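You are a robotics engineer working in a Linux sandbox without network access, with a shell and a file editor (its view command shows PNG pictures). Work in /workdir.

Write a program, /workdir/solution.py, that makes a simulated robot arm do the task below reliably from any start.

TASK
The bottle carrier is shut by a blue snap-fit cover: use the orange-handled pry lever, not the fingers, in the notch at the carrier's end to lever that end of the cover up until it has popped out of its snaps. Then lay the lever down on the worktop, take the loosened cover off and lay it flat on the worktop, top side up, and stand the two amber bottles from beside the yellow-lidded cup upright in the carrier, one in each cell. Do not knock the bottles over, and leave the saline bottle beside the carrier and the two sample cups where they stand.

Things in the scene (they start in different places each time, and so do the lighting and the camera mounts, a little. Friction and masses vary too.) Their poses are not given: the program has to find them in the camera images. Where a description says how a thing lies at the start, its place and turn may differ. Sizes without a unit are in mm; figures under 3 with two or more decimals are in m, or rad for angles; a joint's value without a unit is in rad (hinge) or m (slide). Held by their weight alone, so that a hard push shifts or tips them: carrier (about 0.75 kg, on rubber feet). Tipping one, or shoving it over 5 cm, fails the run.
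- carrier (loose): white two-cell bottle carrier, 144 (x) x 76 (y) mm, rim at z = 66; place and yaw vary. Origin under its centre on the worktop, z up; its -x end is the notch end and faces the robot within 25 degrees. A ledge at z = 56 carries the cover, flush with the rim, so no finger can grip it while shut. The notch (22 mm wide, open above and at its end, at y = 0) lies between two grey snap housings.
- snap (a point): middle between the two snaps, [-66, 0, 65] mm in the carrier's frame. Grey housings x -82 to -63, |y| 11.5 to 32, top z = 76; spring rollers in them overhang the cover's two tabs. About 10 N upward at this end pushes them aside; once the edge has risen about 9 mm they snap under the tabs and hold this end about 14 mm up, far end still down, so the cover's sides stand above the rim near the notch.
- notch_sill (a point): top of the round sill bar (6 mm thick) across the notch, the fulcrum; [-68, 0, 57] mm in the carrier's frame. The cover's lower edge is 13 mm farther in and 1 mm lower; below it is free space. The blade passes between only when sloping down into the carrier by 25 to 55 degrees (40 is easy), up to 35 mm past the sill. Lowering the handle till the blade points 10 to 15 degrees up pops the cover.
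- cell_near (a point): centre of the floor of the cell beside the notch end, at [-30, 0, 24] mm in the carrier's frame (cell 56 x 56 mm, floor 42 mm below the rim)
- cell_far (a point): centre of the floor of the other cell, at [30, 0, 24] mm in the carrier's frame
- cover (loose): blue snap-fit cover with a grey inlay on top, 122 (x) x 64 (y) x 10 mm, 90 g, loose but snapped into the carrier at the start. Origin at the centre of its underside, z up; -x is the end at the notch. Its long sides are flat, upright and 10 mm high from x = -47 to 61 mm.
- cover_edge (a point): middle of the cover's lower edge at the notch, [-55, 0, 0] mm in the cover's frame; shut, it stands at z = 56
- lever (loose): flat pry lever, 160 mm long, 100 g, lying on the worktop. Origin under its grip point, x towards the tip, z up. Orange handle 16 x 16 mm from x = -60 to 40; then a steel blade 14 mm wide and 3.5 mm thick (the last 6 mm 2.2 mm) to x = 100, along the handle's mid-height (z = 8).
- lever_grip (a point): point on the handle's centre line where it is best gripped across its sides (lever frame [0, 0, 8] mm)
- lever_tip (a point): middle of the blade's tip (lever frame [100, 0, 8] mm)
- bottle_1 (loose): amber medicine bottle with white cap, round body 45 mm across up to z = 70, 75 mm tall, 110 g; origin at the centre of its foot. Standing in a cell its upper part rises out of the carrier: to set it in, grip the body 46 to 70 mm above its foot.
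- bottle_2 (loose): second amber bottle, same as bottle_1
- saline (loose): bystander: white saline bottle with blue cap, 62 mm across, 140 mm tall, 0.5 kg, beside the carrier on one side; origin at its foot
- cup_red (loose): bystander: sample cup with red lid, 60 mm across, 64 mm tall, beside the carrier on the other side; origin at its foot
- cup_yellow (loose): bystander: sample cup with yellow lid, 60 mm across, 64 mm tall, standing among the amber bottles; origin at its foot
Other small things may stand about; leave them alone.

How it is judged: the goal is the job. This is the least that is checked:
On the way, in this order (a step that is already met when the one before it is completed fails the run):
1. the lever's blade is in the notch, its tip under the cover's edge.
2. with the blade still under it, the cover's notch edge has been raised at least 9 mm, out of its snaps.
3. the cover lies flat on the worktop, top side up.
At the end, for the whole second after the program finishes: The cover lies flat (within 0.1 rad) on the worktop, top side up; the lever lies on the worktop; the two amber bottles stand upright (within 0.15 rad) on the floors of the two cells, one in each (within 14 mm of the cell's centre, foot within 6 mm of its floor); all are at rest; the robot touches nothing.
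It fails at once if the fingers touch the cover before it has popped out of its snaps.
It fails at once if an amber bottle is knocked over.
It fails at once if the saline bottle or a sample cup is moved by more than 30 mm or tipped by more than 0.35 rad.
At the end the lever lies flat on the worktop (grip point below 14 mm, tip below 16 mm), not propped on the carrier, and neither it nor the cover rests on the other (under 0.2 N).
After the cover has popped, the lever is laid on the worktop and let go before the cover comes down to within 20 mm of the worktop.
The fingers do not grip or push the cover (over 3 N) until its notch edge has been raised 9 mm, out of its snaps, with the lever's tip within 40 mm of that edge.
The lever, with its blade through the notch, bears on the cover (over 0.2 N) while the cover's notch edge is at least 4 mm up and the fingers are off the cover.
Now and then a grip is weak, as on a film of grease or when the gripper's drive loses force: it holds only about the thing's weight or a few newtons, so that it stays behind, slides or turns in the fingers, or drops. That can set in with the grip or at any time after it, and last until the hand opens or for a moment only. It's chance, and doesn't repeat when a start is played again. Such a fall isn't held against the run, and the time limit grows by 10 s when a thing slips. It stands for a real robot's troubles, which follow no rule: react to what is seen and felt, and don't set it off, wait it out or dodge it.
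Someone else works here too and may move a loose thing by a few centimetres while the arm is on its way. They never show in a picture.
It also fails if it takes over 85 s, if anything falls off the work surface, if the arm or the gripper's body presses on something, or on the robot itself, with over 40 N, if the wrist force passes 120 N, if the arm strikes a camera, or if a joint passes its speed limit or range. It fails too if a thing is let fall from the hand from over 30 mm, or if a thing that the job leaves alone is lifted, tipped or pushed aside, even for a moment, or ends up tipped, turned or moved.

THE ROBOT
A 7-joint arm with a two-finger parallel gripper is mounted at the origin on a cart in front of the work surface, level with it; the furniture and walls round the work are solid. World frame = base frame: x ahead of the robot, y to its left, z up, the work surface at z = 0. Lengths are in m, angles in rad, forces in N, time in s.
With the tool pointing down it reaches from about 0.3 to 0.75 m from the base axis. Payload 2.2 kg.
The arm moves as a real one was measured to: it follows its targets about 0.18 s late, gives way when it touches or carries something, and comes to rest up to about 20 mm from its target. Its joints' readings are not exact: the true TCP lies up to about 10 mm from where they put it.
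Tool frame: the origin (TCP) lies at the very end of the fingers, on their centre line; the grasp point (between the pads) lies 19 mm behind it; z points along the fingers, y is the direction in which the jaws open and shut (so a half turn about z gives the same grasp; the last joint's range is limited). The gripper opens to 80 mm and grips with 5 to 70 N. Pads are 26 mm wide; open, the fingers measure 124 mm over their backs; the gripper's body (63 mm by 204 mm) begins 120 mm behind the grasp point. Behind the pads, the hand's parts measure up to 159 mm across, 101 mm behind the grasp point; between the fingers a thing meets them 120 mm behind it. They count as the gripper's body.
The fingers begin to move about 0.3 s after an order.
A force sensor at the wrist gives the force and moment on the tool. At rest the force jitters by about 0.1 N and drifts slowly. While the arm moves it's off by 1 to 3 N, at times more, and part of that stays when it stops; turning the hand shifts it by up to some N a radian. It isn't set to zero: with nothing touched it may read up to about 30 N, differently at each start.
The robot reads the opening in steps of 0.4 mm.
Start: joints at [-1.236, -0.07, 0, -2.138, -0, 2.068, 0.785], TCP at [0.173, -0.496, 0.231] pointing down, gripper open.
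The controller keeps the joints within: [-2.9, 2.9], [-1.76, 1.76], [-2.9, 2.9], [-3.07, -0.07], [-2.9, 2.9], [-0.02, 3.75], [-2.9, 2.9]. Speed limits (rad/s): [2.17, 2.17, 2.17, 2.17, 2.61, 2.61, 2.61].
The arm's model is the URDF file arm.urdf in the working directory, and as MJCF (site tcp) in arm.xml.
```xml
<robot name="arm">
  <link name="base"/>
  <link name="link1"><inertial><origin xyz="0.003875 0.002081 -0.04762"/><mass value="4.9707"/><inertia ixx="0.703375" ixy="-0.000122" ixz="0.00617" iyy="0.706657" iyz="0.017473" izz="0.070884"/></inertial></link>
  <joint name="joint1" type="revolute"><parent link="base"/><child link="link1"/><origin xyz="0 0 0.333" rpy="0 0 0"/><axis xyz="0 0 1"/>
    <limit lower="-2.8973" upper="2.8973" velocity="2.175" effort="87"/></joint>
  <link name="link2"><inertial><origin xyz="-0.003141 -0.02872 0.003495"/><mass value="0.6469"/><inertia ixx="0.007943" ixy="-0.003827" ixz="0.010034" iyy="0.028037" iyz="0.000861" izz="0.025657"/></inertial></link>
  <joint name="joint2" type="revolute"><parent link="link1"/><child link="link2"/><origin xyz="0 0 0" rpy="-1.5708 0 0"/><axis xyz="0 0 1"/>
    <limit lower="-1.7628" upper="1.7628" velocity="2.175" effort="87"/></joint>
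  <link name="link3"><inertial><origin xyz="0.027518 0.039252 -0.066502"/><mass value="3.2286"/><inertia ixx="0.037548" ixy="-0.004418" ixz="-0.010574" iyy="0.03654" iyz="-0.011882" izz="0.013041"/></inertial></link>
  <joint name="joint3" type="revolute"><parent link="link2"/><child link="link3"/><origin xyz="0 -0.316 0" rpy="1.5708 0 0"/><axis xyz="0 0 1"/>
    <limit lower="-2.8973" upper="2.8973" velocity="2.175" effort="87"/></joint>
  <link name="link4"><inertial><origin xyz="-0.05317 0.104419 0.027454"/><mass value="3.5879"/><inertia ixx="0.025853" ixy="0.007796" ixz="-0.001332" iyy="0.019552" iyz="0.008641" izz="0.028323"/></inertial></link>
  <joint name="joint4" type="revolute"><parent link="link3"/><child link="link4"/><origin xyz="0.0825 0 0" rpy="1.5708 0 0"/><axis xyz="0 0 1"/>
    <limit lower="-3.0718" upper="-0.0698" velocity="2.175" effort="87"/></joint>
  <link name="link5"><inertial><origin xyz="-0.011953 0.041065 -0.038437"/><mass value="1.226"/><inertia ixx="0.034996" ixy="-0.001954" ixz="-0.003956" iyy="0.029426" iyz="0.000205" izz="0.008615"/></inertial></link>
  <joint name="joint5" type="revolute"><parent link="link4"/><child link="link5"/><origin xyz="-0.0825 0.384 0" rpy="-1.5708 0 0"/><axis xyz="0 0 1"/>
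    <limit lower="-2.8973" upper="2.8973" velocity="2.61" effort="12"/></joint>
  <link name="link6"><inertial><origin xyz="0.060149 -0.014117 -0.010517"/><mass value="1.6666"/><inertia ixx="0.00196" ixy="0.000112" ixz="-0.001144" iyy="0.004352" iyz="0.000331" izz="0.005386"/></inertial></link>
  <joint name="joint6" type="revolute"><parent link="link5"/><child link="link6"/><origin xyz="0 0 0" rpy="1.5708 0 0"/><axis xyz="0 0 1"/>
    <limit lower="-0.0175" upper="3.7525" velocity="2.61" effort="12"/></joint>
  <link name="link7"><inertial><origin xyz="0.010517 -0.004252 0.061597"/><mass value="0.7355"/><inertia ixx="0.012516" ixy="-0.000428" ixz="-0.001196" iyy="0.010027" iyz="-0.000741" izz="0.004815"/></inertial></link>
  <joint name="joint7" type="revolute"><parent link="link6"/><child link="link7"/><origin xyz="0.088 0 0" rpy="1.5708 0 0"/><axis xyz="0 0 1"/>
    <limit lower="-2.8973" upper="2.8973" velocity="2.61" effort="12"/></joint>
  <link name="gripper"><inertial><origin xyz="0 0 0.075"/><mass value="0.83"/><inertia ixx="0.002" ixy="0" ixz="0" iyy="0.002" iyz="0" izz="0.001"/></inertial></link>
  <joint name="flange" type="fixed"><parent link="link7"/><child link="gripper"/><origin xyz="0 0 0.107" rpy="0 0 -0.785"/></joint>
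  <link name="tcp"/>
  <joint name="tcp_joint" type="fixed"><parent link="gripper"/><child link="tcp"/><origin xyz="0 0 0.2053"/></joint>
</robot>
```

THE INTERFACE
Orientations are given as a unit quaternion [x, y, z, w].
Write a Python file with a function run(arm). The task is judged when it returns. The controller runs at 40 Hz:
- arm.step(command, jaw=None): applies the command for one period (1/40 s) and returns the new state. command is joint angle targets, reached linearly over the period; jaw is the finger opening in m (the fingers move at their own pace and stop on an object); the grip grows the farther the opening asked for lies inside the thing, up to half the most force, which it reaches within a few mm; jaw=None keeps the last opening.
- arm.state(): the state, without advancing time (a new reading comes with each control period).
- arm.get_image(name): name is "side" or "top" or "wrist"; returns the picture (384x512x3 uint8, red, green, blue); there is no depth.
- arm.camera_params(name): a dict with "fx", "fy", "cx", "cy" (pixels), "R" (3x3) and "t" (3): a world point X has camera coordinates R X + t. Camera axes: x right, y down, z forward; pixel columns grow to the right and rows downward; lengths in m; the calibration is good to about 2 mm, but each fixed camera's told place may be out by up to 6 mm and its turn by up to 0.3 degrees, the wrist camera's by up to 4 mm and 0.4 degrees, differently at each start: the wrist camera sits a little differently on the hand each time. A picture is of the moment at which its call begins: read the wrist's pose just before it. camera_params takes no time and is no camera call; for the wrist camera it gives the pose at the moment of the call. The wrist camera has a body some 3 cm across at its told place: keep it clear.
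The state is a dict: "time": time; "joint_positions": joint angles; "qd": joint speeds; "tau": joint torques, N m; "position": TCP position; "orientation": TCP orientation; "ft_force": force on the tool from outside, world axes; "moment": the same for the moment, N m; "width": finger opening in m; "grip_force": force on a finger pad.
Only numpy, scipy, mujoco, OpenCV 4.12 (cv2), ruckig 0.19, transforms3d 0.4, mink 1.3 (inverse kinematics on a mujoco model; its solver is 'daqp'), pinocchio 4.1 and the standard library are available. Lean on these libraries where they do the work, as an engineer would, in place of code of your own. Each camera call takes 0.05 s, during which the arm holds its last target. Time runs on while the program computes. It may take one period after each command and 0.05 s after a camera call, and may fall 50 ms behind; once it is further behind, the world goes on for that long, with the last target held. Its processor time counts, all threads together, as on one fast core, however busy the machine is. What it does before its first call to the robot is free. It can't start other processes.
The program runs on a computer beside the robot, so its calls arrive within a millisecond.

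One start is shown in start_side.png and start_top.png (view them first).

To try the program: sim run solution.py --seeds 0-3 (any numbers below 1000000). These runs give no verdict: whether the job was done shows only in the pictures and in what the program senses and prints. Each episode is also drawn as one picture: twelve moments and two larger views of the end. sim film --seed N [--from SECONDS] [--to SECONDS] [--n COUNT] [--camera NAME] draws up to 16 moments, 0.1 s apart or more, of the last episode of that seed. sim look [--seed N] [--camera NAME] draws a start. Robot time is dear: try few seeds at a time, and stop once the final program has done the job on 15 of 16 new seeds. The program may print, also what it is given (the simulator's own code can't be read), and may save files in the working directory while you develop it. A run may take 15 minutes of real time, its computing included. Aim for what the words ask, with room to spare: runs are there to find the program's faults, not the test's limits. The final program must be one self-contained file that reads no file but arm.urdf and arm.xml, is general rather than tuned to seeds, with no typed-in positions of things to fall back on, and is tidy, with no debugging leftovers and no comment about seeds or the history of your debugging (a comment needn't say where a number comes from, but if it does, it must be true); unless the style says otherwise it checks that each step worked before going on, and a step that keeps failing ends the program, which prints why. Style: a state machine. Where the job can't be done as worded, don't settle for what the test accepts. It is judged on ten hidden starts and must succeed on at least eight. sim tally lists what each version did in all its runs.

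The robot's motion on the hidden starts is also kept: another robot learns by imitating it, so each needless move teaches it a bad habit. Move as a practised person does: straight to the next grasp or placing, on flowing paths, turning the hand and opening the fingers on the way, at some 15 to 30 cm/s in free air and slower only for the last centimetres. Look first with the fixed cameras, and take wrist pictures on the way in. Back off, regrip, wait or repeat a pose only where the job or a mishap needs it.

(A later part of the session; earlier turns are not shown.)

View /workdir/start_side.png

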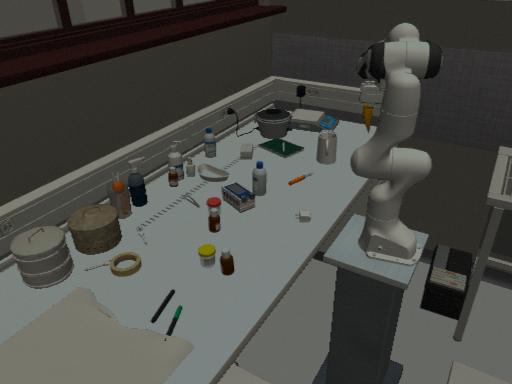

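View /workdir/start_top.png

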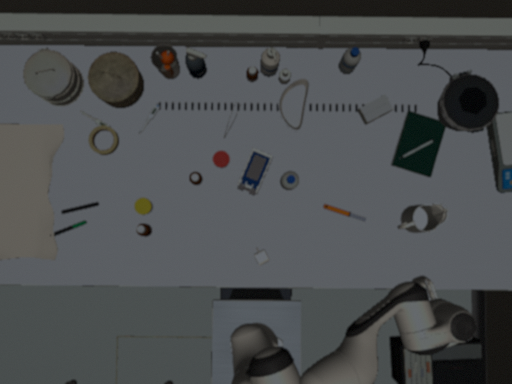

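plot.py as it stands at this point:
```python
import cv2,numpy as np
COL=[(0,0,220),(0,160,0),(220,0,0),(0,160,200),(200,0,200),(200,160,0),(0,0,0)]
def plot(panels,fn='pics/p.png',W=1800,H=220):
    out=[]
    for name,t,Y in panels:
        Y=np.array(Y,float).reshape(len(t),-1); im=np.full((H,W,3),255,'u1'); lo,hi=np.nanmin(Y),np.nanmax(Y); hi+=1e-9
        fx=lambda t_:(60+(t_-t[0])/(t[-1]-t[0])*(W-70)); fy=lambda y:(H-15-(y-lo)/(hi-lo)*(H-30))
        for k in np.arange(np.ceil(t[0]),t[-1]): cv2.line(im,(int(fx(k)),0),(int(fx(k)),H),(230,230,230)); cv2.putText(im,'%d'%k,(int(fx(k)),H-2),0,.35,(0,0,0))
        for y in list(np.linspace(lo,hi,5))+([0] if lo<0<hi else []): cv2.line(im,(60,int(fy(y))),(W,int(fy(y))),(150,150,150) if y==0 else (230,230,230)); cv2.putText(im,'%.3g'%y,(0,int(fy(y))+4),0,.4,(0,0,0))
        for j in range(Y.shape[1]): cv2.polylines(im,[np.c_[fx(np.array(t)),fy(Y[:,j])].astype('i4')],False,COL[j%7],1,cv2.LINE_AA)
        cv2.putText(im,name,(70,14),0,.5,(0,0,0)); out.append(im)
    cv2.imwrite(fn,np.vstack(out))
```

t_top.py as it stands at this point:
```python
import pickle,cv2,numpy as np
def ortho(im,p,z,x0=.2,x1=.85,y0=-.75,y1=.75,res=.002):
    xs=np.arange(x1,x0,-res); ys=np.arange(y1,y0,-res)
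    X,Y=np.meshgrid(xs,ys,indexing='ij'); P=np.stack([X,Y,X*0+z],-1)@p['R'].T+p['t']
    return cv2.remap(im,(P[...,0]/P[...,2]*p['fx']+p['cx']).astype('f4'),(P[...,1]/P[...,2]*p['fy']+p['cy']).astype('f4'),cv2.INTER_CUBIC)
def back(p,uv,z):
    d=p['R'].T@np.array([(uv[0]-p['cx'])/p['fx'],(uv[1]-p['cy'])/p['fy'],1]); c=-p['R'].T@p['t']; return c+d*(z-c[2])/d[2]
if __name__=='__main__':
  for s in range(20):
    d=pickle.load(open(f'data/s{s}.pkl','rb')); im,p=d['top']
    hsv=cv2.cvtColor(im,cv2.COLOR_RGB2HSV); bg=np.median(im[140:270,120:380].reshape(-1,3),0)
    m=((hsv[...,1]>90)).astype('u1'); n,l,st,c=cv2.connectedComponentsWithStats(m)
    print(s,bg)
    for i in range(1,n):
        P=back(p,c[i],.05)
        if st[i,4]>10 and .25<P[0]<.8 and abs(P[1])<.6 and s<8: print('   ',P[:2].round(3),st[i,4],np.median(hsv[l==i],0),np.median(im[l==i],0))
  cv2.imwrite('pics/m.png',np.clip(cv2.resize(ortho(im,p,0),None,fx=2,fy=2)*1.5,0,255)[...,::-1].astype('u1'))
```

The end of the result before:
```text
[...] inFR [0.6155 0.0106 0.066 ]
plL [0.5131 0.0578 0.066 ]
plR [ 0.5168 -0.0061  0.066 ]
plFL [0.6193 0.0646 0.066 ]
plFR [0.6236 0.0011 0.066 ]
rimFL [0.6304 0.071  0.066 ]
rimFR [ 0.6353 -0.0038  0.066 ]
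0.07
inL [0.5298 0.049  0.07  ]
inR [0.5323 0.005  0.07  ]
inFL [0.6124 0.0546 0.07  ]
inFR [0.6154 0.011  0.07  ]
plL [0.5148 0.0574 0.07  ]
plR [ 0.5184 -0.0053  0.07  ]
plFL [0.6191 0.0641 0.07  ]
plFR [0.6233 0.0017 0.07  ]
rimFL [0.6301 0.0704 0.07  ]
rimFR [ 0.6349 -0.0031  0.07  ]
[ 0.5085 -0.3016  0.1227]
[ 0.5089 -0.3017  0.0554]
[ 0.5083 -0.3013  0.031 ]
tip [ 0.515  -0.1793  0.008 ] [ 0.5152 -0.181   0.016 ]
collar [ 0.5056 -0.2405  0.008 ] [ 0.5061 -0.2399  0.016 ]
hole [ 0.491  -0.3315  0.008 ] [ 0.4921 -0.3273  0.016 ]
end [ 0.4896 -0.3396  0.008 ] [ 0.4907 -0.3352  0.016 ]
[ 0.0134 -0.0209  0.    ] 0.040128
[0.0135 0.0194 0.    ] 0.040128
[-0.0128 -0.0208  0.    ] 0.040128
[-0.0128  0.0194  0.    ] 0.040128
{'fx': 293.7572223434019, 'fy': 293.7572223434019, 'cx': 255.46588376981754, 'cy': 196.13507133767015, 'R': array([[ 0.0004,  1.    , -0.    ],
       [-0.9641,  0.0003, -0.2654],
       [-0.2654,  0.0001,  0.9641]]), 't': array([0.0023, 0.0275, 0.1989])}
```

```bash
cd /workdir; mkdir -p src; cat > src/a_head.py <<'E'
"""Pry the cover off a bottle carrier, lay lever and cover down, and load two bottles.

The fixed cameras give a first map of the worktop. Each grasp and placing is then refined
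with wrist pictures taken on the way in, which also cancels the errors of the joint readings.
The job itself is the state machine in class Job.

A hand pose is the vector [x, y, z, yaw, pitch, roll, joint 3]: with zero angles the fingers
point down and the wrist camera is on the +x side; joint 3 swings the elbow sideways.
"""
from collections import deque
from dataclasses import dataclass

import cv2
import mink
import mujoco
import numpy as np
from scipy.spatial.transform import Rotation

cv2.setNumThreads(1)

DT = 1 / 40
MM = 1e-3


# ---------------------------------------------------------------- frames

HAND_DOWN = np.diag([1.0, -1.0, -1.0, 1.0])


def frame(x=0.0, y=0.0, z=0.0, yaw=0.0, pitch=0.0, roll=0.0):
    """4x4 transform; a positive pitch points the x axis downward."""
    T = np.eye(4)
    T[:3, :3] = Rotation.from_euler("ZYX", [yaw, pitch, roll]).as_matrix()
    T[:3, 3] = x, y, z
    return T


def coords(T):
    """The arguments of frame() that give T."""
    yaw, roll = np.arctan2(T[1, 0], T[0, 0]), np.arctan2(T[2, 1], T[2, 2])
    return np.array([*T[:3, 3], yaw, -np.arcsin(np.clip(T[2, 0], -1, 1)), roll])


def inv(T):
    return np.linalg.inv(T)


def transform(T, points):
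    return np.asarray(points) @ T[:3, :3].T + T[:3, 3]


def wrap(angle):
    return (angle + np.pi) % (2 * np.pi) - np.pi


def azimuth(p):
    return np.arctan2(p[1], p[0])


def norm(v):
    return float(np.linalg.norm(v))


E
cat > src/c_motion.py <<'E'
# ---------------------------------------------------------------- motion

FAST, MEDIUM, SLOW = 0.27, 0.14, 0.05   # m/s


class Servo:
    """Makes the compliant arm follow waypoints on a smooth path.

    A guide point runs along the waypoints at their speeds, and a moving average rounds its
    corners. The joint targets lead the result by what the arm's damping, inertia and friction
    take away, and feedback removes the rest.
    """

    # The arm's joint and Cartesian impedance, friction and dead time, fitted to its response.
    JOINT_K = np.diag([40.0, 30, 50, 25, 35, 25, 10])
    JOINT_D = np.diag([4.0, 6, 5, 5, 3, 2, 1])
    HAND_K = np.diag([400.0, 400, 400, 15, 15, 15])
    HAND_D = np.diag([37.0, 37, 37, 2, 2, 2])
    FRICTION = np.array([0.45, 1.1, 0.7, 1.0, 0.45, 0.6, 0.5])
    GAIN_P, GAIN_I = 0.6, 3.0
    WINDOW = np.hanning(20)[1:-1] / np.hanning(20).sum()

    def __init__(self, arm):
        self.arm = arm
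        self.model = mujoco.MjModel.from_xml_path("arm.xml")
        self.data = mujoco.MjData(self.model)
        self.ik = mink.Configuration(self.model)
        self.hand_task = mink.FrameTask("tcp", "site", position_cost=1.0, orientation_cost=0.3)
        self.elbow_task = mink.PostureTask(self.model, cost=np.eye(7)[2] * 0.05)
        self.limits = [mink.ConfigurationLimit(self.model)]
        self.state = arm.state()
        q = self.state["joint_positions"]
        self.ik.update(q)
        self.guide = np.append(coords(self.hand), q[2])
        self.trail = deque([self.guide] * len(self.WINDOW), maxlen=len(self.WINDOW))
        self.joint_refs = deque([q] * 5, maxlen=5)
        self.path = []
        self.integral = np.zeros(7)
        self.forces = deque([self.state["ft_force"]], maxlen=12)
        self.force_zero = self.state["ft_force"]
        self.jaw = None

    @property
    def time(self):
        return self.state["time"]

    @property
    def width(self):
        return self.state["width"]

    @property
    def hand(self):
        """The measured hand frame: origin at the TCP, z from the fingertips to the wrist."""
        T = np.eye(4)
        T[:3, :3] = Rotation.from_quat(self.state["orientation"]).as_matrix()
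        T[:3, 3] = self.state["position"]
        return T @ HAND_DOWN

    @property
    def force(self):
        """Smoothed force on the hand since tare()."""
        return np.mean(list(self.forces)[-4:], axis=0) - self.force_zero

    def tare(self):
        self.force_zero = np.mean(self.forces, axis=0)

    @property
    def arrived(self):
        return not self.path and norm(self.trail[3] - self.guide) < 1e-4

    def follow(self, path):
        """Replace the waypoints, a list of (hand pose, speed)."""
        self.path = [(np.array(pose, float), speed) for pose, speed in path]

    def halt(self):
        """Stop where the hand is now."""
        here = coords(self.hand)
        here[3] = self.guide[3] + wrap(here[3] - self.guide[3])
        self.guide = np.append(here, self.guide[6])
        self.trail.extend([self.guide] * (len(self.trail) // 2))
        self.path = []

    @staticmethod
    def duration(a, b, speed):
        step = b - a
        wrist_turn = step[3] - wrap(azimuth(b) - azimuth(a))
        return max(norm(step[:3]) / speed, abs(wrist_turn) / 1.7, abs(step[6]) / 0.7,
                   norm(step[4:6]) / min(0.8, 11 * speed))

    def _advance(self):
        left = DT
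        while self.path and left > 0:
            goal, speed = self.path[0]
            needed = self.duration(self.guide, goal, speed)
            if needed <= left:
                self.guide = self.path.pop(0)[0]
            else:
                self.guide = self.guide + (goal - self.guide) * left / needed
            left -= needed
        self.trail.append(self.guide)
        pose = self.WINDOW @ np.array(self.trail)
        self.hand_task.set_target(mink.SE3.from_matrix(frame(*pose[:6]) @ HAND_DOWN))
        self.elbow_task.set_target(np.eye(7)[2] * pose[6])
        tasks = [self.hand_task, self.elbow_task]
        for _ in range(2):
            step = mink.solve_ik(self.ik, tasks, 1.0, "daqp", 1e-6, limits=self.limits)
            self.ik.integrate_inplace(step, 1.0)
        last = self.joint_refs[-1]
        self.joint_refs.append(last + np.clip(self.ik.q - last, -2.0 * DT, 2.0 * DT))

    def step(self, lead=0.0):
        """One control period; the target is put `lead` seconds further ahead."""
        self._advance()
        refs = np.array(self.joint_refs)
        q, qd = refs[3], (refs[4] - refs[2]) / (2 * DT)
        qdd = (refs[4] - 2 * refs[3] + refs[2]) / DT**2
        error = refs[0] - (refs[1] - refs[0]) / 2 - self.state["joint_positions"]
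        gain = self.GAIN_I / (1 + (norm(qd) / 0.6) ** 2)
        self.integral = np.clip(self.integral + gain * DT * error, -0.06, 0.06)

        self.data.qpos[:] = q
        mujoco.mj_forward(self.model, self.data)
        J, torque = np.zeros((6, 7)), np.zeros(7)
        mujoco.mj_jacBody(self.model, self.data, J[:3], J[3:], self.model.body("gripper").id)
        mujoco.mj_mulM(self.model, self.data, torque, np.clip(qdd, -6, 6))
        torque += (self.JOINT_D + J.T @ self.HAND_D @ J) @ qd
        torque += 0.8 * self.FRICTION * np.tanh((qd + 3.0 * error) / 0.015)
        target = q + lead * qd + self.GAIN_P * error + self.integral
        target += np.linalg.solve(self.JOINT_K + J.T @ self.HAND_K @ J, torque)
        self.state = self.arm.step(np.clip(target, *self.model.jnt_range.T), self.jaw)
        self.forces.append(self.state["ft_force"])

    def picture(self, camera):
        """Take a picture without breaking the motion; returns (image, calibration, hand)."""
        self.step(lead=DT)
        hand, calibration = self.hand, self.arm.camera_params(camera)
        image = self.arm.get_image(camera)
        self._advance()
        self._advance()
        self.state = self.arm.state()
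        return image, calibration, hand


E
cat > plant.py <<'E'
import numpy as np,mujoco
from scipy.spatial.transform import Rotation as Ro
class Arm:
    def __init__(s,fs=1.,g=.05):
        s.m=mujoco.MjModel.from_xml_path('arm.xml'); s.m.opt.timestep=.0025; s.m.opt.noslip_iterations=5
        s.m.dof_frictionloss[:]=np.array([.45,1.15,.9,1.03,.5,.6,.5])*fs; s.m.dof_damping[:]=[.4,.1,.1,.03,0,0,.04]
        s.d=mujoco.MjData(s.m); s.d.qpos[:]=[-1.236,-.07,0,-2.138,0,2.068,.785]; mujoco.mj_forward(s.m,s.d)
        s.c=s.d.qpos.copy(); s.buf=[s.c]*25; s.g=g; s.log=[]
    def state(s):
        return dict(time=s.d.time,joint_positions=s.d.qpos+np.random.randn(7)*3e-5,qd=s.d.qvel.copy(),position=s.d.site_xpos[0].copy(),orientation=Ro.from_matrix(s.d.site_xmat[0].reshape(3,3)).as_quat(),ft_force=np.zeros(3),width=.08)
    def step(s,c,jaw=None):
        Kq=np.diag([40,30,50,25,35,25,10.]);Dq=np.diag([4,6,5,5,3,2,1.]);Kx=np.diag([400,400,400,15,15,15.]);Dx=np.diag([37,37,37,2,2,2.])
        for i in range(10):
            s.buf.append(s.c+(c-s.c)*(i+1)/10); u=s.buf.pop(0); J=np.zeros((6,7)); mujoco.mj_jacBody(s.m,s.d,J[:3],J[3:],8)
            s.d.qfrc_applied[:]=(Kq+J.T@Kx@J)@(u-s.d.qpos)-(Dq+J.T@Dx@J)@s.d.qvel+s.d.qfrc_bias*(1-s.g); mujoco.mj_step(s.m,s.d)
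        s.c=np.array(c); st=s.state(); s.log.append(st); return st
    def camera_params(s,n): return None
    def get_image(s,n): s.step(s.c); s.step(s.c)
E
cat > t_ctl.py <<'E'
exec(open('src/a_head.py').read()+open('src/c_motion.py').read())
import plant,sys
from plot import plot
def trial(fs=1,show=False,**kw):
    for k,v in kw.items(): setattr(Servo,k,v)
    a=plant.Arm(fs); s=Servo(a); ref=[]; adv=s._advance
    def A(): adv(); ref.append(s.WINDOW@np.array(s.trail))
    s._advance=A; ends=[]
    P=lambda x,y,z,yaw=0,p=0:[x,y,z,yaw,p,0,0]
    for path in [[(P(.5,-.3,.11,1.45),FAST),(P(.5,-.3,.025,1.45),MEDIUM),(P(.5,-.3,.003,1.45),SLOW)],
      [(P(.5,-.3,.1,1.45),FAST),(P(.42,0,.16,.3,.5),FAST),(P(.43,0.01,.125,.3,.7),MEDIUM),(P(.43,0.01,.113,.3,.7),SLOW),(P(.447,0.015,.098,.3,.7),.03)],
      [(P(.43,0.01,.07,.3,.3),SLOW),(P(.435,0.01,.04,.3,-.2),SLOW)],[(P(.435,0.013,.042,.3,-.2),SLOW)],
      [(P(.45,0,.15),FAST),(P(.45,.35,.15,.6),FAST),(P(.45,.35,.08,.6),MEDIUM),(P(.45,.35,.05,.6),SLOW)]]:
        s.follow(path); n=0
        while not s.arrived:
            n+=1
            if n%10==0: s.picture('w')
            else: s.step()
        for i in range(12): s.step()
        ends.append(len(ref)-8)
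    t=np.array([l['time'] for l in a.log]); p=np.array([l['position'] for l in a.log]); ref=np.array(ref)
    e=(np.array([np.interp(t-3.5*DT,t,ref[:,j]) for j in range(3)]).T-p)*1e3
    slow=np.linalg.norm(np.gradient(p,t,axis=0),axis=1)<.06
    print(fs,kw,'rms',e.std(0).round(2),'slow',np.sqrt((e[slow]**2).mean(0)).round(2),abs(e[slow]).max(0).round(1),'end',np.linalg.norm(e[ends],axis=1).round(1))
    if show: plot([('e',t,e),('v',t,np.gradient(p,t,axis=0)),('qd',t,[l['qd'] for l in a.log])])
for kp in (0,.6,1.2):
  for ki in (2,4,6): trial(GAIN_P=kp,GAIN_I=ki)
for fs in (.7,1.4): trial(fs,GAIN_P=.6,GAIN_I=4)
trial(1,True,GAIN_P=.6,GAIN_I=4)
E
python t_ctl.py
```

View /workdir/pics/p.png

```text
1 {'GAIN_P': 0, 'GAIN_I': 2} rms [1.74 0.81 1.42] slow [1.44 0.46 0.48] [3.5 1.  1.6] end [1.  0.5 0.8 1.9 0.9]
1 {'GAIN_P': 0, 'GAIN_I': 4} rms [1.75 0.83 1.25] slow [1.32 0.32 0.57] [3.9 0.8 2.1] end [0.5 0.5 0.4 1.4 0.6]
1 {'GAIN_P': 0, 'GAIN_I': 6} rms [1.95 0.94 1.23] slow [1.76 0.43 0.77] [5.9 1.3 2.5] end [0.3 1.  0.6 1.1 0.5]
1 {'GAIN_P': 0.6, 'GAIN_I': 2} rms [1.05 0.71 1.08] slow [0.8  0.36 0.54] [2.1 0.7 1.4] end [0.7 0.8 0.6 1.5 0.4]
1 {'GAIN_P': 0.6, 'GAIN_I': 4} rms [1.12 0.68 1.01] slow [0.7  0.31 0.45] [2.1 0.7 1.5] end [0.4 0.8 0.5 1.2 0.4]
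1 {'GAIN_P': 0.6, 'GAIN_I': 6} rms [1.07 0.65 1.1 ] slow [0.5  0.32 0.79] [1.8 0.8 3.5] end [0.3 1.1 0.5 1.2 0.8]
1 {'GAIN_P': 1.2, 'GAIN_I': 2} rms [0.96 0.77 1.1 ] slow [0.65 0.39 0.86] [1.8 0.9 2.2] end [1.1 0.7 0.7 1.4 0.7]
1 {'GAIN_P': 1.2, 'GAIN_I': 4} rms [1.05 0.83 1.11] slow [0.62 0.44 0.9 ] [1.6 1.1 2.8] end [0.9 1.2 0.7 1.2 1.1]
1 {'GAIN_P': 1.2, 'GAIN_I': 6} rms [1.14 0.86 1.2 ] slow [0.77 0.51 1.11] [2.2 1.5 3.8] end [0.8 1.6 0.7 1.3 1.1]
0.7 {'GAIN_P': 0.6, 'GAIN_I': 4} rms [0.69 0.56 1.15] slow [0.57 0.49 0.75] [1.5 1.4 2.6] end [0.1 0.9 1.  1.2 0.3]
1.4 {'GAIN_P': 0.6, 'GAIN_I': 4} rms [2.34 1.17 1.5 ] slow [2.24 0.54 0.82] [6.3 1.7 2.7] end [0.6 0.9 1.8 1.6 0.8]
1 {'GAIN_P': 0.6, 'GAIN_I': 4} rms [1.11 0.68 1.01] slow [0.7  0.31 0.45] [2.1 0.7 1.5] end [0.4 0.8 0.5 1.2 0.4]
```

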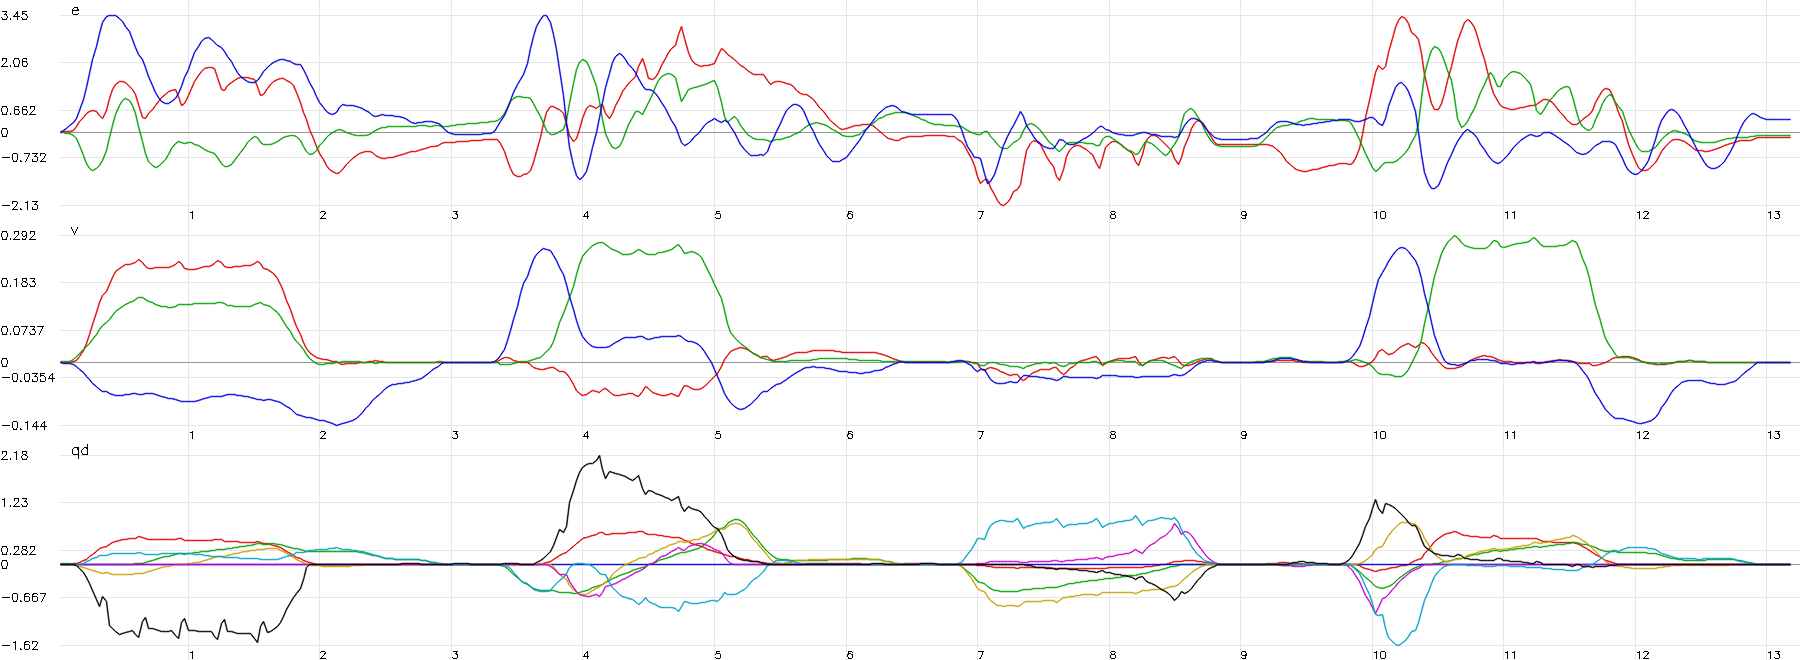

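```bash
cd /workdir; cat > src/b_vision.py <<'E'
# ---------------------------------------------------------------- pictures

HSV_RANGES = {
    "blue": [((100, 75, 25), (122, 255, 255))],
    "orange": [((6, 110, 62), (18, 255, 255))],
    "amber": [((4, 60, 8), (19, 255, 125))],
    "red": [((0, 105, 55), (5, 255, 255)), ((174, 105, 55), (180, 255, 255))],
    "yellow": [((23, 125, 55), (34, 255, 255))],
}


class View:
    """A picture and its camera; `hidden` marks the pixels covered by the fingers."""

    def __init__(self, image, calibration):
        self.rgb = image.astype(np.float32)
        self.hsv = cv2.cvtColor(cv2.blur(image, (2, 2), anchor=(0, 0)), cv2.COLOR_RGB2HSV)
        self.focal = np.array([calibration["fx"], calibration["fy"]])
        self.centre = np.array([calibration["cx"], calibration["cy"]])
        self.extrinsic = np.eye(4)
        self.extrinsic[:3] = np.column_stack([calibration["R"], calibration["t"]])
        self.hidden = np.zeros(image.shape[:2], np.uint8)

    @property
    def eye(self):
        return inv(self.extrinsic)[:3, 3]

    def project(self, points, T=np.eye(4)):
        p = transform(self.extrinsic @ T, points)
        return p[..., :2] / np.maximum(p[..., 2:], 0.01) * self.focal + self.centre

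    def on_plane(self, pixel, z):
        ray = self.extrinsic[:3, :3].T @ np.append((pixel - self.centre) / self.focal, 1)
        return self.eye + ray * (z - self.eye[2]) / ray[2]

    def mask(self, colour):
        return sum(cv2.inRange(self.hsv, *bounds) for bounds in HSV_RANGES[colour]) // 255

    def hide(self, points, T):
        outline = cv2.convexHull(np.round(self.project(points, T)).astype(np.int32))
        cv2.fillConvexPoly(self.hidden, outline, 1)

    def visible(self, pixels):
        return sample(1 - self.hidden, pixels) > 0


def sample(image, pixels):
    """Image values at a 2-D array of pixels; zero outside the picture."""
    return cv2.remap(image, pixels.astype(np.float32), None, cv2.INTER_LINEAR)


# ---------------------------------------------------------------- shapes of things (mm)

BLUE_INSIDE, WARM_INSIDE, DARK_INSIDE, ANY = (-1, 0, 1), (1, 0, -1), (0, -0.5, -0.5), (0, 0, 0)


def edge(a, b, contrast, count=10):
    """Rows of (point, direction, contrast). Seen from above, the inside is left of a -> b."""
    a, b = np.array(a) * MM, np.array(b) * MM
    return [(*(a + t * (b - a)), *(b - a) / norm(b - a), *contrast)
            for t in (np.arange(count) + 0.5) / count]


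def patch(xs, ys, z):
    return [(x * MM, y * MM, z * MM) for x in xs for y in ys]


def ring(radius, z, count=12):
    angles = np.arange(count) * 2 * np.pi / count
    return [(radius * np.cos(a) * MM, radius * np.sin(a) * MM, z * MM) for a in angles]


@dataclass
class Shape:
    """How a thing looks: points that have its colour, points that do not, and its edges."""
    colour: str
    inside: list
    outside: list
    edges: list


COVER = Shape(
    "blue",
    patch(np.linspace(-40, 56, 7), (-27, 27), 10) + patch((-39, 57), (-14, 0, 14), 10)
    + patch((-52,), (-20, 0, 20), 5),
    patch(np.linspace(-24, 46, 4), (-39, -14, 14, 39), 10) + patch((-68, 69), (-20, 0, 20), 10),
    edge((-29, 22, 10), (51, 22, 10), BLUE_INSIDE, 20)
    + edge((51, -22, 10), (-29, -22, 10), BLUE_INSIDE, 20)
    + edge((-31, -20, 10), (-31, 20, 10), BLUE_INSIDE, 14)
    + edge((53, 20, 10), (53, -20, 10), BLUE_INSIDE, 14)
    + edge((58, 32, 9), (-44, 32, 9), BLUE_INSIDE, 12)
    + edge((-44, -32, 9), (58, -32, 9), BLUE_INSIDE, 12))

LEVER = Shape(
    "orange",
    patch(np.linspace(-44, 32, 8), (-3, 3), 15) + patch((-56,), (-4, 4), 14),
    patch(np.linspace(-50, 30, 5), (-17, 17), 8) + patch((-76, -68, 46, 54), (-3, 3), 10),
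    edge((34, 8, 8), (-54, 8, 8), WARM_INSIDE, 16) + edge((-54, -8, 8), (34, -8, 8), WARM_INSIDE, 16)
    + edge((-60, 4, 13), (-60, -4, 13), WARM_INSIDE, 6)
    + edge((37, -4, 16), (37, 4, 16), WARM_INSIDE, 6)
    + edge((97, 7, 9), (46, 7, 9), ANY) + edge((46, -7, 9), (97, -7, 9), ANY)
    + edge((100, -5, 9), (100, 5, 9), ANY, 6))

BOTTLE_RADIUS, SHOULDER = 22.5, 62


def bottle_shape(eye):
    """A bottle's outline as seen from `eye`, a point in the bottle's frame."""
    towards = azimuth(eye)
    half = np.arccos(min(1.0, BOTTLE_RADIUS * MM / max(norm(eye[:2]), MM)))

    def rim(angle, z):
        return BOTTLE_RADIUS * np.cos(towards + angle), BOTTLE_RADIUS * np.sin(towards + angle), z

    edges = []
    for angle in np.linspace(-np.pi, np.pi, 40, endpoint=False):
        z = 1 if abs(angle) < half else SHOULDER
        if abs(angle) < 2.2:   # beyond this the cap stands in front of the shoulder
            edges += edge(rim(angle - 0.01, z), rim(angle + 0.01, z), DARK_INSIDE, 1)
    if half > 0.9:
        edges += edge(rim(half, 5), rim(half, SHOULDER - 4), DARK_INSIDE, 6)
        edges += edge(rim(-half, SHOULDER - 4), rim(-half, 5), DARK_INSIDE, 6)
    beside = [np.array(rim(a, SHOULDER)) * (1.3, 1.3, 1) * MM for a in np.linspace(1.6, 4.68, 8)]
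    shoulder = [np.array(rim(a, SHOULDER + 2)) * (0.83, 0.83, 1) * MM for a in np.linspace(-2, 2, 14)]
    return Shape("amber", shoulder, beside + ring(9, 92, 8), edges)


def fingertip_edges(width):
    """Outline of the fingers near their tips, in the hand frame."""
    y = width / MM / 2
    return (edge((11, y, 0), (-11, y, 0), WARM_INSIDE) + edge((-11, -y, 0), (11, -y, 0), WARM_INSIDE)
            + edge((-13, y, 4), (-13, y, 40), WARM_INSIDE)
            + edge((-13, -y, 40), (-13, -y, 4), WARM_INSIDE)
            + edge((13, y + 9.2, 20), (13, y + 1.7, 3), WARM_INSIDE)
            + edge((13, -y - 1.7, 3), (13, -y - 9.2, 20), WARM_INSIDE))


def finger_outline(width, side):
    """Corner points of one finger, a little oversize, in the hand frame."""
    y = width / MM / 2
    return np.array([(x, side * (y + out), z) for x in (-14.5, 14.5)
                     for out, z in ((-1.5, -1), (3, -1), (19, 35), (32, 72), (40, 120), (-1.5, 120))]) * MM


# ---------------------------------------------------------------- finding things

def search(view, shape, guess, reach, turns=(0.0,), step=0.004):
    """Best match of the shape's colours within `reach` of the frame `guess`: (frame, score)."""
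    colour = cv2.blur(view.mask(shape.colour).astype(np.float32), (3, 3))
    evidence = (2 * colour - 1) * (1 - view.hidden)
    points = np.array(shape.inside + shape.outside)
    weights = np.concatenate([np.full(len(shape.inside), 0.5 / len(shape.inside)),
                              np.full(len(shape.outside), -0.5 / len(shape.outside))])
    ticks = np.arange(-round(reach / step), round(reach / step) + 1) * step
    shifts = np.array([(x, y, 0) for x in ticks for y in ticks if np.hypot(x, y) <= reach + MM])
    best, best_score = guess, -1.0
    for turn in turns:
        T = frame(*guess[:3, 3], turn) @ frame(*-guess[:3, 3]) @ guess
        scores = sample(evidence, view.project(transform(T, points) + shifts[:, None])) @ weights
        if scores.max() > best_score:
            best_score = scores.max()
            best = frame(*shifts[scores > best_score - 0.02].mean(axis=0)) @ T
    return best, best_score


def edge_offsets(view, edges, T, reach):
    """For each edge point its pixel, its normal, where the picture shows it, and if it does."""
    pixels = view.project(edges[:, :3], T)
    along = view.project(edges[:, :3] + MM * edges[:, 3:6], T) - pixels
    along /= np.linalg.norm(along, axis=1, keepdims=True) + 1e-9
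    normals = np.column_stack([-along[:, 1], along[:, 0]])
    ticks = np.arange(-reach - 1.5, reach + 1.6, 0.5)
    probes = pixels[:, None] + ticks[:, None] * normals[:, None]
    profile = sum(sample(view.rgb, probes + k * along[:, None]) for k in (-1, 0, 1)) / 3
    drop = profile[:, :-4] - profile[:, 4:]
    strength = np.where(edges[:, 6:].any(axis=1)[:, None], np.einsum("nkc,nc->nk", drop, edges[:, 6:]),
                        2 * np.linalg.norm(drop, axis=2))
    rows, peak = np.arange(len(edges)), strength[:, 1:-1].argmax(axis=1) + 1
    before, top, after = (strength[rows, peak + k] for k in (-1, 0, 1))
    fraction = 0.5 * (before - after) / np.minimum(before - 2 * top + after, -1e-6)
    offsets = ticks[peak + 2] + 0.5 * np.clip(fraction, -1, 1)
    visible = view.visible(probes).all(axis=1)
    return pixels, normals, offsets, visible & (top > 10) & (top >= np.maximum(before, after))


def fit(view, edges, guess, spread, reaches=(7, 4, 2, 2)):
    """Fit edges to the picture, starting from the frame `guess`.

    `spread` is how far each of the six coordinates may be off, along the thing's own axes.
    Returns the frame and the share of the edge points that were found where they belong.
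    """
    edges, spread = np.array(edges), np.array(spread, float)
    x = np.zeros(6)
    for reach in reaches:
        T = guess @ frame(*x * spread)
        pixels, normals, offsets, found = edge_offsets(view, edges, T, reach)
        slopes = np.column_stack([
            ((view.project(edges[:, :3], guess @ frame(*(x + 0.01 * unit) * spread)) - pixels)
             * normals).sum(axis=1) / 0.01 for unit in np.eye(6)])
        change = np.zeros(6)
        for scale in (reach, reach / 2, reach / 4, reach / 4):
            weights = found / (1 + ((offsets - slopes @ change) / scale) ** 2) ** 2
            change = np.linalg.solve(slopes.T * weights @ slopes + np.eye(6),
                                     slopes.T @ (weights * offsets) - x)
        x += change
    return guess @ frame(*x * spread), np.mean(found & (abs(offsets - slopes @ change) < 1))


def blobs(view, mask, z):
    """(position on the plane z, area in mm2, direction) of each patch within the arm's reach."""
    count, labels, stats, centres = cv2.connectedComponentsWithStats(mask)
    for i in np.flatnonzero(stats[1:, 4] >= 12) + 1:
        p = view.on_plane(centres[i], z)
        if p[0] > 0.22 and 0.28 < norm(p[:2]) < 0.8:
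            m = cv2.moments((labels == i).astype(np.uint8), True)
            angle = np.arctan2(2 * m["mu11"], m["mu20"] - m["mu02"]) / 2
            axis = view.on_plane(centres[i] + (np.cos(angle), np.sin(angle)), z) - p
            yield p, stats[i, 4] * (norm(axis) / MM) ** 2, azimuth(axis)


def spot_disc(top, colour, z, diameter):
    """Foot of the thing that shows a round top of this colour."""
    def roundness(p):
        inner, outer = (sample(top.mask(colour), top.project(p + np.array([ring(k * diameter, 0)])))
                        for k in (0.3, 0.75))
        return inner.mean() - outer.mean()

    score, p = max(((roundness(p), tuple(p)) for p, _, _ in blobs(top, top.mask(colour), z)),
                   default=(0, None))
    return frame(*p[:2]) if score > 0.7 else None


def spot_cover(top, z, turns):
    mask = cv2.morphologyEx(top.mask("blue"), cv2.MORPH_CLOSE, np.ones((5, 5)))
    found = [search(top, COVER, frame(*p[:2], z), 0.028, turns)
             for p, area, _ in blobs(top, mask, z + 0.01) if 1400 < area < 10000]
    T, score = max(found, key=lambda match: match[1], default=(None, 0))
    return fit(top, COVER.edges, T, (0.01, 0.01, 0, 0.2, 0, 0), (2, 2))[0] if score > 0.4 else None


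def spot_lever(top):
    """The lever's frame: its blade is the streak that prolongs the handle."""
    def streak(T):
        lines = sample(top.rgb, top.project([patch(np.arange(48, 96, 4), [y], 9) for y in (-16, 0, 16)], T))
        contrast = np.minimum(*(np.linalg.norm(lines[1] - lines[k], axis=1) for k in (0, 2)))
        return np.percentile(contrast, 30)

    found = []
    for p, area, direction in blobs(top, top.mask("orange"), 0.012):
        if 700 < area < 3000:
            T = max((frame(*p[:2], 0, yaw) @ frame(0.011) for yaw in (direction, direction + np.pi)), key=streak)
            found.append((T, search(top, LEVER, T, 0)[1]))
    T, score = max(found, key=lambda match: match[1], default=(None, 0))
    return T if score > 0.5 else None


def spot_bottles(top):
    dark = top.hsv[..., 2] < 0.68 * np.median(top.hsv[..., 2])
    mask = cv2.morphologyEx(top.mask("amber") * dark, cv2.MORPH_CLOSE, np.ones((7, 7)))
    bottles = []
    for p, area, _ in blobs(top, mask, 0.055):
        if 250 < area < 3500:
            T = frame(*p[:2])
            shape = bottle_shape(top.eye - T[:3, 3])
            T, score = search(top, shape, T, 0.02, step=0.002)
            T, share = fit(top, shape.edges, T, (0.01, 0.01, 0, 0, 0, 0), (2, 2))
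            if share > 0.5 and all(norm(T[:3, 3] - other[:3, 3]) > 0.04 for other in bottles):
                bottles.append(T)
    return bottles


def bare_worktop(view, near):
    """Mask of the smooth, connected surface that surrounds the world points `near`."""
    smooth = cv2.GaussianBlur(view.rgb, (0, 0), 1.0)
    slope = np.hypot(cv2.Sobel(smooth, -1, 1, 0), cv2.Sobel(smooth, -1, 0, 1)).mean(axis=2) / 8
    even = (slope < 0.012 * smooth.mean(axis=2)).astype(np.uint8)
    _, labels = cv2.connectedComponents(cv2.morphologyEx(even, cv2.MORPH_OPEN, np.ones((3, 3))), connectivity=4)
    pixels = view.project(np.array(near)[:, None] + np.array(ring(110, 0)))
    votes = cv2.remap(labels.astype(np.float32), pixels.astype(np.float32), None, cv2.INTER_NEAREST)
    surface = labels == np.bincount(votes[votes > 0].astype(int)).argmax()
    return cv2.dilate(surface.astype(np.uint8), np.ones((3, 3)))


def map_clutter(top, side, known):
    """All else on the worktop as upright cylinders (x, y, radius, height), carved from two views."""
    cell, levels = 0.01, np.arange(0, 0.2, 0.01)
    grid = np.stack(np.meshgrid(np.arange(0.18, 0.86, cell), np.arange(-0.72, 0.72, cell), [0.0],
                                indexing="ij"), axis=-1)[:, :, 0]
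    near = known[:, :3] * (1, 1, 0)
    masks = [1 - bare_worktop(view, near) for view in (top, side)]
    taken = sample(masks[0], top.project(grid)) > 0
    for x, y, radius, height in known:
        lean = (np.array([x, y]) - top.eye[:2]) * height / (top.eye[2] - height)
        for k in (0, 0.5, 1):
            taken &= np.linalg.norm(grid[..., :2] - (x, y) - k * lean, axis=2) > radius + 0.02
    columns = grid[taken][:, None] + levels[:, None] * (0, 0, 1)
    solid = np.logical_and(*(sample(m, view.project(columns)) > 0 for m, view in zip(masks, (top, side))))
    labels = cv2.connectedComponents(taken.astype(np.uint8))[1][taken]
    standing = np.cumprod(solid, axis=1).sum(axis=1) * cell
    tallest = np.array([standing[labels == i].max(initial=0) for i in range(labels.max() + 1)])
    heights = (solid * levels * (levels < tallest[labels, None])).max(axis=1)
    return np.column_stack([grid[taken][:, :2], np.full(len(heights), cell / 2), heights])


E
cat > lib.py <<'E'
import pickle,time
exec(open('src/a_head.py').read()+open('src/b_vision.py').read())
np.set_printoptions(precision=4,suppress=True,linewidth=170)
def draw(im,view,pts,T=np.eye(4),f=1,c=(0,255,0),r=1):
    for u in view.project(np.array(pts)[:,:3],T): cv2.circle(im,tuple(int(round((k+.5)*f-.5)) for k in np.clip(u,-5000,5000)),r,c,-1)
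def hand_of(st):
    T=np.eye(4); T[:3,:3]=Rotation.from_quat(st['orientation']).as_matrix(); T[:3,3]=st['position']; return T@HAND_DOWN
def montage(ims,n,fn='pics/m.png'):
    ims=list(ims)+[ims[0]*0]*(-len(ims)%n)
    cv2.imwrite(fn,np.vstack([np.hstack(ims[i:i+n]) for i in range(0,len(ims),n)])[...,::-1])
E
cat > t_survey.py <<'E'
from lib import *
ims=[]
for s in range(60):
    d=pickle.load(open(f'data/s{s}.pkl','rb')); t0=time.time(); top=View(*d['top']); side=View(*d['side'])
    cov=spot_cover(top,.056,np.arange(-.7,.71,.1)); lev=spot_lever(top); bot=spot_bottles(top)
    red=spot_disc(top,'red',.062,60); yel=spot_disc(top,'yellow',.062,60); sal=spot_disc(top,'blue',.15,28)
    t1=time.time()
    if any(x is None for x in (cov,lev,red,yel,sal)) or len(bot)!=2: print(s,'FAIL',[x is None for x in (cov,lev,red,yel,sal)],len(bot)); continue
    known=[(*T[:2,3],r,h) for T,r,h in [(red,.031,.064),(yel,.031,.064),(sal,.031,.16),(bot[0],.023,.092),(bot[1],.023,.092)]]+[(*transform(cov,(x,0,0))[:2],.05,.07) for x in (-.045,0,.04)]+[(*transform(lev,(x,0,0))[:2],.012,.016) for x in np.arange(-.05,.1,.02)]
    cl=map_clutter(top,side,np.array(known)); 
    if s<3: print(t1-t0,time.time()-t1,len(cl))
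    f=1.5;im=np.clip(cv2.resize(d['top'][0],None,fx=f,fy=f)*1.5,0,255).astype('u1')
    for c in cl: draw(im,top,[(c[0],c[1],0)],f=f,c=(int(c[3]*1300),0,255-int(c[3]*1300)))
    draw(im,top,LEVER.edges[-6:],lev,f); draw(im,top,COVER.edges[40:68],cov,f)
    for T,h in ((bot[0],.092),(bot[1],.092),(red,.064),(yel,.064),(sal,.16)): draw(im,top,[(0,0,h)],T,f,r=2)
    im=im[165:420,130:660].copy(); cv2.putText(im,str(s),(5,240),0,.7,(255,255,0),2); ims.append(im)
montage(ims[:28],4); montage(ims[28:],4,'pics/m2.png')
E
python t_survey.py
```

View /workdir/pics/m.png

```text
0.02751326560974121 0.036664485931396484 1739
0.023558378219604492 0.03206801414489746 1638
0.022978782653808594 0.03370523452758789 1643
15 FAIL [False, False, False, False, False] 1
17 FAIL [False, False, False, False, False] 1
19 FAIL [False, False, False, False, False] 1
21 FAIL [False, False, False, False, False] 1
34 FAIL [False, False, False, False, False] 0
35 FAIL [False, False, False, False, False] 0
42 FAIL [False, False, False, False, False] 1
54 FAIL [False, False, False, False, False] 1
58 FAIL [False, False, False, False, False] 1
```

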